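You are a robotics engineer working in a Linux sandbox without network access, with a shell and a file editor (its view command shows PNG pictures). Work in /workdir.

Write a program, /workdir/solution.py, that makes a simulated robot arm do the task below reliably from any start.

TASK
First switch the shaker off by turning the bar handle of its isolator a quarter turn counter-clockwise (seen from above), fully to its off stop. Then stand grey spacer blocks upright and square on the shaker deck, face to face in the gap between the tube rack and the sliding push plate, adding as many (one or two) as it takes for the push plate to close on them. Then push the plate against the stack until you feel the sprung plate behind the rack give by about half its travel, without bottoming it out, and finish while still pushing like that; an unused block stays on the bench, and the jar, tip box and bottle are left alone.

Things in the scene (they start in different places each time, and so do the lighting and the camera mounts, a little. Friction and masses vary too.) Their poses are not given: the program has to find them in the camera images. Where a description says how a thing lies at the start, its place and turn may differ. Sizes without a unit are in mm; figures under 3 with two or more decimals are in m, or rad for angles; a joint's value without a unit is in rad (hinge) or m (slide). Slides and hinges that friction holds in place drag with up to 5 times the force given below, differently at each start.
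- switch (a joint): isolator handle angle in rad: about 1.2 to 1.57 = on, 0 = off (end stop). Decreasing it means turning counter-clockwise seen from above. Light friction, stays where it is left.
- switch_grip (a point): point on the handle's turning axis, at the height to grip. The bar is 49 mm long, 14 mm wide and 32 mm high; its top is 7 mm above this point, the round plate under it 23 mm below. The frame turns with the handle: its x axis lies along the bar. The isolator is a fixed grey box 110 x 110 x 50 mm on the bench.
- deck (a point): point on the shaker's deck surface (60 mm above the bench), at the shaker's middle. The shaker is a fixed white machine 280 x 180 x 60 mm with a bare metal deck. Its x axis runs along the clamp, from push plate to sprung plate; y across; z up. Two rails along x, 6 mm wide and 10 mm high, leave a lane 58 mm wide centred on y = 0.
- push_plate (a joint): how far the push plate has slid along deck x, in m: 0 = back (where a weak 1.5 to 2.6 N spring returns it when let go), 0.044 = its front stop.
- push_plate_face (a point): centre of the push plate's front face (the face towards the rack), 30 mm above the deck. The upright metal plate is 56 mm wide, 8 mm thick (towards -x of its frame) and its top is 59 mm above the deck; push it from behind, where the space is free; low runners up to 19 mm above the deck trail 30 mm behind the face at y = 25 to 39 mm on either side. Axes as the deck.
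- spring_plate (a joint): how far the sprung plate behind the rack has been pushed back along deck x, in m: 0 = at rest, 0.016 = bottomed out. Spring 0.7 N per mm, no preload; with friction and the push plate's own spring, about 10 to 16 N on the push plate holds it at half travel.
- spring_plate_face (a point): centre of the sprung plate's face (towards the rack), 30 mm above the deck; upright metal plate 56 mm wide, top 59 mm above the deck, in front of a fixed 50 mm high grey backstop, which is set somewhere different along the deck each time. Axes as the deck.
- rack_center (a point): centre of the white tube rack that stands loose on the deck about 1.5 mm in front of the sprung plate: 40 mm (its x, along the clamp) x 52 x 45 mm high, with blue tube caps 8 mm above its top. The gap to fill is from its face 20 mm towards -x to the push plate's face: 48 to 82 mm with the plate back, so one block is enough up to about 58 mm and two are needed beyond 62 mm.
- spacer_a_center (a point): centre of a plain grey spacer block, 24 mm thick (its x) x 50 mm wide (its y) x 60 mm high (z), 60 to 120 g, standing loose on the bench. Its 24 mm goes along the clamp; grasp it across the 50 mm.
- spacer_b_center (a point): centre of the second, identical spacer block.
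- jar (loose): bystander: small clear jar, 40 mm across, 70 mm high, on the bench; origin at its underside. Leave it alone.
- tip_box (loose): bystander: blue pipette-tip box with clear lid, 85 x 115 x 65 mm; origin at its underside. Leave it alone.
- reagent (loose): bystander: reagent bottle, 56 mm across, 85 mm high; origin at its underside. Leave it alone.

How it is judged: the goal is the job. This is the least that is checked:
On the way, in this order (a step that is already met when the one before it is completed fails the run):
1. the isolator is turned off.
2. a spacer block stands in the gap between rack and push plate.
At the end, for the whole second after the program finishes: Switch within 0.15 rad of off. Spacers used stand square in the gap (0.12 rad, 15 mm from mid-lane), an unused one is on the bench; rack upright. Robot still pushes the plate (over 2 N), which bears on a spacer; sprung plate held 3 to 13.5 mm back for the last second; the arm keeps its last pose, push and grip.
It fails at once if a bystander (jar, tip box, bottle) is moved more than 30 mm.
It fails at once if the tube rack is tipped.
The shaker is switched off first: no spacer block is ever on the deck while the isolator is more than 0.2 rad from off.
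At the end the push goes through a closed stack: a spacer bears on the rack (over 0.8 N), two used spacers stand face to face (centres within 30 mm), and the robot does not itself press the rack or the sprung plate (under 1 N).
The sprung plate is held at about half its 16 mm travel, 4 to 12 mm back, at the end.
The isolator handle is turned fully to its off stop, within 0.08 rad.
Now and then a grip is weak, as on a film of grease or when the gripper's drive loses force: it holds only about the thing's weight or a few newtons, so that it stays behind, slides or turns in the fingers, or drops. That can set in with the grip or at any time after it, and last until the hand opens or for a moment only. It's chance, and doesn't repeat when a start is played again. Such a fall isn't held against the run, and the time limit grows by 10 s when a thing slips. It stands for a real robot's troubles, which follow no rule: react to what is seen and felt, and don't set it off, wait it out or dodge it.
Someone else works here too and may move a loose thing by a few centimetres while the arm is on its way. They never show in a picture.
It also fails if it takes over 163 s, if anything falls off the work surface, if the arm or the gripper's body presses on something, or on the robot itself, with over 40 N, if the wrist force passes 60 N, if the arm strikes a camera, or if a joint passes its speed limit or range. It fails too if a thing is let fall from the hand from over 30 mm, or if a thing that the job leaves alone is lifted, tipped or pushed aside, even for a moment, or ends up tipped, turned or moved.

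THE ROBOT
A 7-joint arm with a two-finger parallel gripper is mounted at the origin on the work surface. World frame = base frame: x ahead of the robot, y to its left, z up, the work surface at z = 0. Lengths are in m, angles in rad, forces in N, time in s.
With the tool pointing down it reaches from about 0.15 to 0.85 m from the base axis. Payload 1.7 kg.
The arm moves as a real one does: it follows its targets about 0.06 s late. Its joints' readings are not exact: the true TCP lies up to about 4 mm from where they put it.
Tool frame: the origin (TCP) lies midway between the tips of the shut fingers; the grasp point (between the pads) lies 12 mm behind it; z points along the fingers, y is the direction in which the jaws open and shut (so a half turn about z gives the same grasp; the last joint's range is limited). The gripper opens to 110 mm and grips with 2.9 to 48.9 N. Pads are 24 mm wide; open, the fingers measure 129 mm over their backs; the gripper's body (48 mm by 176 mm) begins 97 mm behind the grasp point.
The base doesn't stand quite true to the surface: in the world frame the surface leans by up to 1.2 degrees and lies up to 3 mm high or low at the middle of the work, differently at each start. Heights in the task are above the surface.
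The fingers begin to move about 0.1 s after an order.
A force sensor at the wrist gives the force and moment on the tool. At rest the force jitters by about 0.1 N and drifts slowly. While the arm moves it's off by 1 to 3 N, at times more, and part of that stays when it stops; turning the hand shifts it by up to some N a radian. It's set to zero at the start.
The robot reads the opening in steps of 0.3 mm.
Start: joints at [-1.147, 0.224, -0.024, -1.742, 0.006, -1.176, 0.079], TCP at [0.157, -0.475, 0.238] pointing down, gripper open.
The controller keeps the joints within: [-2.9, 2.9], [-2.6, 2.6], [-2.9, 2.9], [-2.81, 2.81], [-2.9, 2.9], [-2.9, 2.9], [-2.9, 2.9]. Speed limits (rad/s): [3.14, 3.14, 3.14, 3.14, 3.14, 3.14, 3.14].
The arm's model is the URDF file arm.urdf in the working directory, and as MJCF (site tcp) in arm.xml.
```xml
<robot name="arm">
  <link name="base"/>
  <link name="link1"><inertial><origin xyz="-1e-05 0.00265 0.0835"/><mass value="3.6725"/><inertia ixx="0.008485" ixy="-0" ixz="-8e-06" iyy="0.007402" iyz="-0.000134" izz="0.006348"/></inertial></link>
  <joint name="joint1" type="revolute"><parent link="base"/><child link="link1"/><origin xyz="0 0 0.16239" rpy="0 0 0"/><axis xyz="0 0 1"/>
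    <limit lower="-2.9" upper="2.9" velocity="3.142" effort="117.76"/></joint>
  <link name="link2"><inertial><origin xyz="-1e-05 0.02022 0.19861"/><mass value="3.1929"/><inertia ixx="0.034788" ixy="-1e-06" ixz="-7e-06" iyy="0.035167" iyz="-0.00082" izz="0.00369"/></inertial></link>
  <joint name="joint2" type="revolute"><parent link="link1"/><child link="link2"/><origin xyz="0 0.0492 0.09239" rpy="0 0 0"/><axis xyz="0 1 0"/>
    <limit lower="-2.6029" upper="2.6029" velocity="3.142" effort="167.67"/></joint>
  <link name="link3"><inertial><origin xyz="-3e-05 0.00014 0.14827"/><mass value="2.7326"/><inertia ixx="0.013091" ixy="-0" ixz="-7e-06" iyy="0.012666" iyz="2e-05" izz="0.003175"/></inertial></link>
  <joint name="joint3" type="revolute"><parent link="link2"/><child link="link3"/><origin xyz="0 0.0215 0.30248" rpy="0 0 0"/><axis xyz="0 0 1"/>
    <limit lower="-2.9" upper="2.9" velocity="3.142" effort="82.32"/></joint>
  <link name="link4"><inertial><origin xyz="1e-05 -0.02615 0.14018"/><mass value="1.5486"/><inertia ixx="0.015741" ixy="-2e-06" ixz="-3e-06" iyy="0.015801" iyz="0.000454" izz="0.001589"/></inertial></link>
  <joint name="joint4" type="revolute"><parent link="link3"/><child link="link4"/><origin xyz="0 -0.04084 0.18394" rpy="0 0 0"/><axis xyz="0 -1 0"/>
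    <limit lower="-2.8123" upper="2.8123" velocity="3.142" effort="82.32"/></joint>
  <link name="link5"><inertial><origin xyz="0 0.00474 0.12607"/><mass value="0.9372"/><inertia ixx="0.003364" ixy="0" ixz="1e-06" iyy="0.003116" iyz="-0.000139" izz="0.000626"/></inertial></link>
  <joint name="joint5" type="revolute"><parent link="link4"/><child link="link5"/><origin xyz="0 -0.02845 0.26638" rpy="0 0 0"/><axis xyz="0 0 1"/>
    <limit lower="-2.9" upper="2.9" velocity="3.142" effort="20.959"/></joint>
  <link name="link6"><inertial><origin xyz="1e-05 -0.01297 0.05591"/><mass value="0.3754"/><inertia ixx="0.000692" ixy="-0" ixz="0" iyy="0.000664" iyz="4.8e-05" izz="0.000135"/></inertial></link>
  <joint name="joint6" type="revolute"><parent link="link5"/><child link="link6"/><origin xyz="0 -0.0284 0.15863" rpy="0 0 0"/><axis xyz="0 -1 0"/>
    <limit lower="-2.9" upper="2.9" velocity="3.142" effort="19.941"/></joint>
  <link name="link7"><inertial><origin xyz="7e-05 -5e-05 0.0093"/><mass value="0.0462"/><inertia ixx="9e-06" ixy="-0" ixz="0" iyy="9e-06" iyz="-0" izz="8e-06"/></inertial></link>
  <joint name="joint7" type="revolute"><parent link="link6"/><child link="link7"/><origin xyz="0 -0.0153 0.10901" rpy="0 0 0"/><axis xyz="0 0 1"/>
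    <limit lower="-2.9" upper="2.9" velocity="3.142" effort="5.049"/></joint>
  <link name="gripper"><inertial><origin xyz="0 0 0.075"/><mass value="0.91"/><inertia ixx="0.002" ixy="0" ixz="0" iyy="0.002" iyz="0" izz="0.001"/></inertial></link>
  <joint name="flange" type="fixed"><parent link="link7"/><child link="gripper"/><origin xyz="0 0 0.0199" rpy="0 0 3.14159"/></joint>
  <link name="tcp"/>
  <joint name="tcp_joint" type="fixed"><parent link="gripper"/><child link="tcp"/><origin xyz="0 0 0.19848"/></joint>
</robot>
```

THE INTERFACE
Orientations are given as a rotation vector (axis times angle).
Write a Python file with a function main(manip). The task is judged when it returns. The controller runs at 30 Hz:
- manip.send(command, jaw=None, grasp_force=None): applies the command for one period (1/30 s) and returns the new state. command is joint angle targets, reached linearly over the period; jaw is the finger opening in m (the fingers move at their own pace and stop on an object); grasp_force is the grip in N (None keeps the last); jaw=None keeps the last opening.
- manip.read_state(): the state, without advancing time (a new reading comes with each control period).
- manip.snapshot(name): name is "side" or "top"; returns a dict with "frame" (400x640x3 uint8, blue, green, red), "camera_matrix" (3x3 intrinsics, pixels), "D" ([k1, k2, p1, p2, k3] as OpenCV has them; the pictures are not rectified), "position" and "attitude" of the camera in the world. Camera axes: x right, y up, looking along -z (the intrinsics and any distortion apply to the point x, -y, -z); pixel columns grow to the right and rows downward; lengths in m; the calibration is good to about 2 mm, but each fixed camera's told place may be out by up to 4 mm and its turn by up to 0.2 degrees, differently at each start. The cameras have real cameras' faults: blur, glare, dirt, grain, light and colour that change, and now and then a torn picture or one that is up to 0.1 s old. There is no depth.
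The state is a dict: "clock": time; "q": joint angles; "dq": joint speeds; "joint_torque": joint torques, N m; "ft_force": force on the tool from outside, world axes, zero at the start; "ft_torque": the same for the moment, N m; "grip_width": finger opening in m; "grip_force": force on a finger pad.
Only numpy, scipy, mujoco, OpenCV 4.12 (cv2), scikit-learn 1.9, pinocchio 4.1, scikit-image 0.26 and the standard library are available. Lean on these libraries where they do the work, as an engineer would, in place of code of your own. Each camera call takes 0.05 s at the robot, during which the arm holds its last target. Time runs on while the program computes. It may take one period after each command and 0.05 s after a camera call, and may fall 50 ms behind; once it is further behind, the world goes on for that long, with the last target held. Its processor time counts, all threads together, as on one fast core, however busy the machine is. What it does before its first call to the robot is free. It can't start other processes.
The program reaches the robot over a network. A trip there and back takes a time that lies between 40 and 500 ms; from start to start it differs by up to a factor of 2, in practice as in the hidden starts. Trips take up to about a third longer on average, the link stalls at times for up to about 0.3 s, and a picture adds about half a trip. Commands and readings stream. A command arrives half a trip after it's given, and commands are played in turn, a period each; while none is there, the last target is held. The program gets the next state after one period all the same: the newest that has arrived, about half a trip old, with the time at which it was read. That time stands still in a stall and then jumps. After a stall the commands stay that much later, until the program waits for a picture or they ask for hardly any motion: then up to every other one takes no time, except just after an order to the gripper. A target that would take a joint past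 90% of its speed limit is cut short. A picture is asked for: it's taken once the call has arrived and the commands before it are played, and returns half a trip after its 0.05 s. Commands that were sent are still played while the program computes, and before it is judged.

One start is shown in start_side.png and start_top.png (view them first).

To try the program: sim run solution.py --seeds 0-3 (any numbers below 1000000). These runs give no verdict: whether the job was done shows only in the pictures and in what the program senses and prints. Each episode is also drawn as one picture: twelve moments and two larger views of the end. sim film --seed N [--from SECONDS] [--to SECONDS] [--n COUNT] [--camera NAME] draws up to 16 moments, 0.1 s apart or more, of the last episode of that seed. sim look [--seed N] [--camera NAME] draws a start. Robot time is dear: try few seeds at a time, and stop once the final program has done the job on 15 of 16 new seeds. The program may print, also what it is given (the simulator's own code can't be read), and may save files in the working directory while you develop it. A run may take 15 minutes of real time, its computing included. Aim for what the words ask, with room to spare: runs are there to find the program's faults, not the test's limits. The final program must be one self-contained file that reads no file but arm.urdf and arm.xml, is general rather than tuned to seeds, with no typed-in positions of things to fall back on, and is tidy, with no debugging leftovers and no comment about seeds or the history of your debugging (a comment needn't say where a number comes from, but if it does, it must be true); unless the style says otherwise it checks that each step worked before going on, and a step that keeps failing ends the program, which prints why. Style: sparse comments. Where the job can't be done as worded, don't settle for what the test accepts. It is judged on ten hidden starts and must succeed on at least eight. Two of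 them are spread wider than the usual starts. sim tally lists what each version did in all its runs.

View /workdir/start_side.png

View /workdir/start_top.png

```bash
cd /workdir; ls -la; cat arm.xml; sim --help; nproc; python -V
```

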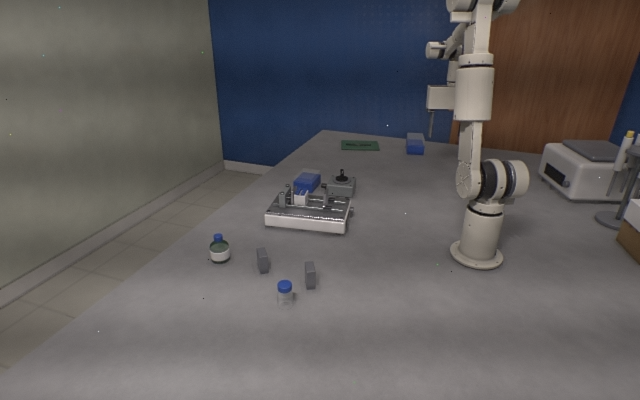

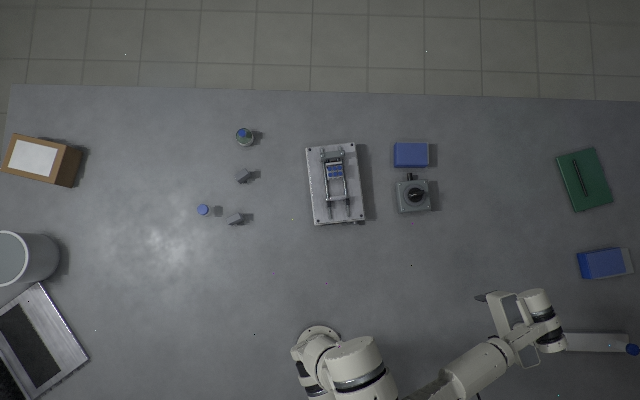

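```text
total 576
drwxr-xr-x  3 agent agent   4096 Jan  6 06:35 .
drwxr-xr-x 23 root  root    4096 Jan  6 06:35 ..
-rw-r--r--  1 agent agent   3458 Jan  1  1970 arm.urdf
-rw-r--r--  1 agent agent   2395 Jan  1  1970 arm.xml
drwxr-xr-x  2 agent agent   4096 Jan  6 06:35 pics
-rw-r--r--  1 agent agent 273163 Jan  1  1970 start_side.png
-rw-r--r--  1 agent agent 290824 Jan  1  1970 start_top.png
<mujoco model="arm">
  <compiler angle="radian" eulerseq="XYZ"/>
  <worldbody>
    <body name="link1" pos="0 0 0.16239" euler="0 0 0">
      <joint name="joint1" axis="0 0 1" range="-2.9 2.9" armature="2.64"/>
      <inertial pos="-1e-05 0.00265 0.0835" mass="3.6725" fullinertia="0.008485 0.007402 0.006348 -0 -8e-06 -0.000134"/>
      <body name="link2" pos="0 0.0492 0.09239" euler="0 0 0">
        <joint name="joint2" axis="0 1 0" range="-2.6029 2.6029" armature="4.38"/>
        <inertial pos="-1e-05 0.02022 0.19861" mass="3.1929" fullinertia="0.034788 0.035167 0.00369 -1e-06 -7e-06 -0.00082"/>
        <body name="link3" pos="0 0.0215 0.30248" euler="0 0 0">
          <joint name="joint3" axis="0 0 1" range="-2.9 2.9" armature="1.52"/>
          <inertial pos="-3e-05 0.00014 0.14827" mass="2.7326" fullinertia="0.013091 0.012666 0.003175 -0 -7e-06 2e-05"/>
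          <body name="link4" pos="0 -0.04084 0.18394" euler="0 0 0">
            <joint name="joint4" axis="0 -1 0" range="-2.8123 2.8123" armature="1.52"/>
            <inertial pos="1e-05 -0.02615 0.14018" mass="1.5486" fullinertia="0.015741 0.015801 0.001589 -2e-06 -3e-06 0.000454"/>
            <body name="link5" pos="0 -0.02845 0.26638" euler="0 0 0">
              <joint name="joint5" axis="0 0 1" range="-2.9 2.9" armature="0.167"/>
              <inertial pos="0 0.00474 0.12607" mass="0.9372" fullinertia="0.003364 0.003116 0.000626 0 1e-06 -0.000139"/>
              <body name="link6" pos="0 -0.0284 0.15863" euler="0 0 0">
                <joint name="joint6" axis="0 -1 0" range="-2.9 2.9" armature="0.166"/>
                <inertial pos="1e-05 -0.01297 0.05591" mass="0.3754" fullinertia="0.000692 0.000664 0.000135 -0 0 4.8e-05"/>
                <body name="link7" pos="0 -0.0153 0.10901" euler="0 0 0">
                  <joint name="joint7" axis="0 0 1" range="-2.9 2.9" armature="0.00955"/>
                  <inertial pos="7e-05 -5e-05 0.0093" mass="0.0462" fullinertia="9e-06 9e-06 8e-06 -0 0 -0"/>
                  <body name="gripper" pos="0 0 0.0199" euler="0 0 3.14159">
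                    <inertial pos="0 0 0.075" mass="0.91" diaginertia="0.002 0.002 0.001"/>
                    <site name="tcp" pos="0 0 0.19848"/>
                  </body>
                </body>
              </body>
            </body>
          </body>
        </body>
      </body>
    </body>
  </worldbody>
</mujoco>usage: sim [-h] {run,look,film,tally} ...

positional arguments:
  {run,look,film,tally}

options:
  -h, --help            show this help message and exit
4
Python 3.13.15
```

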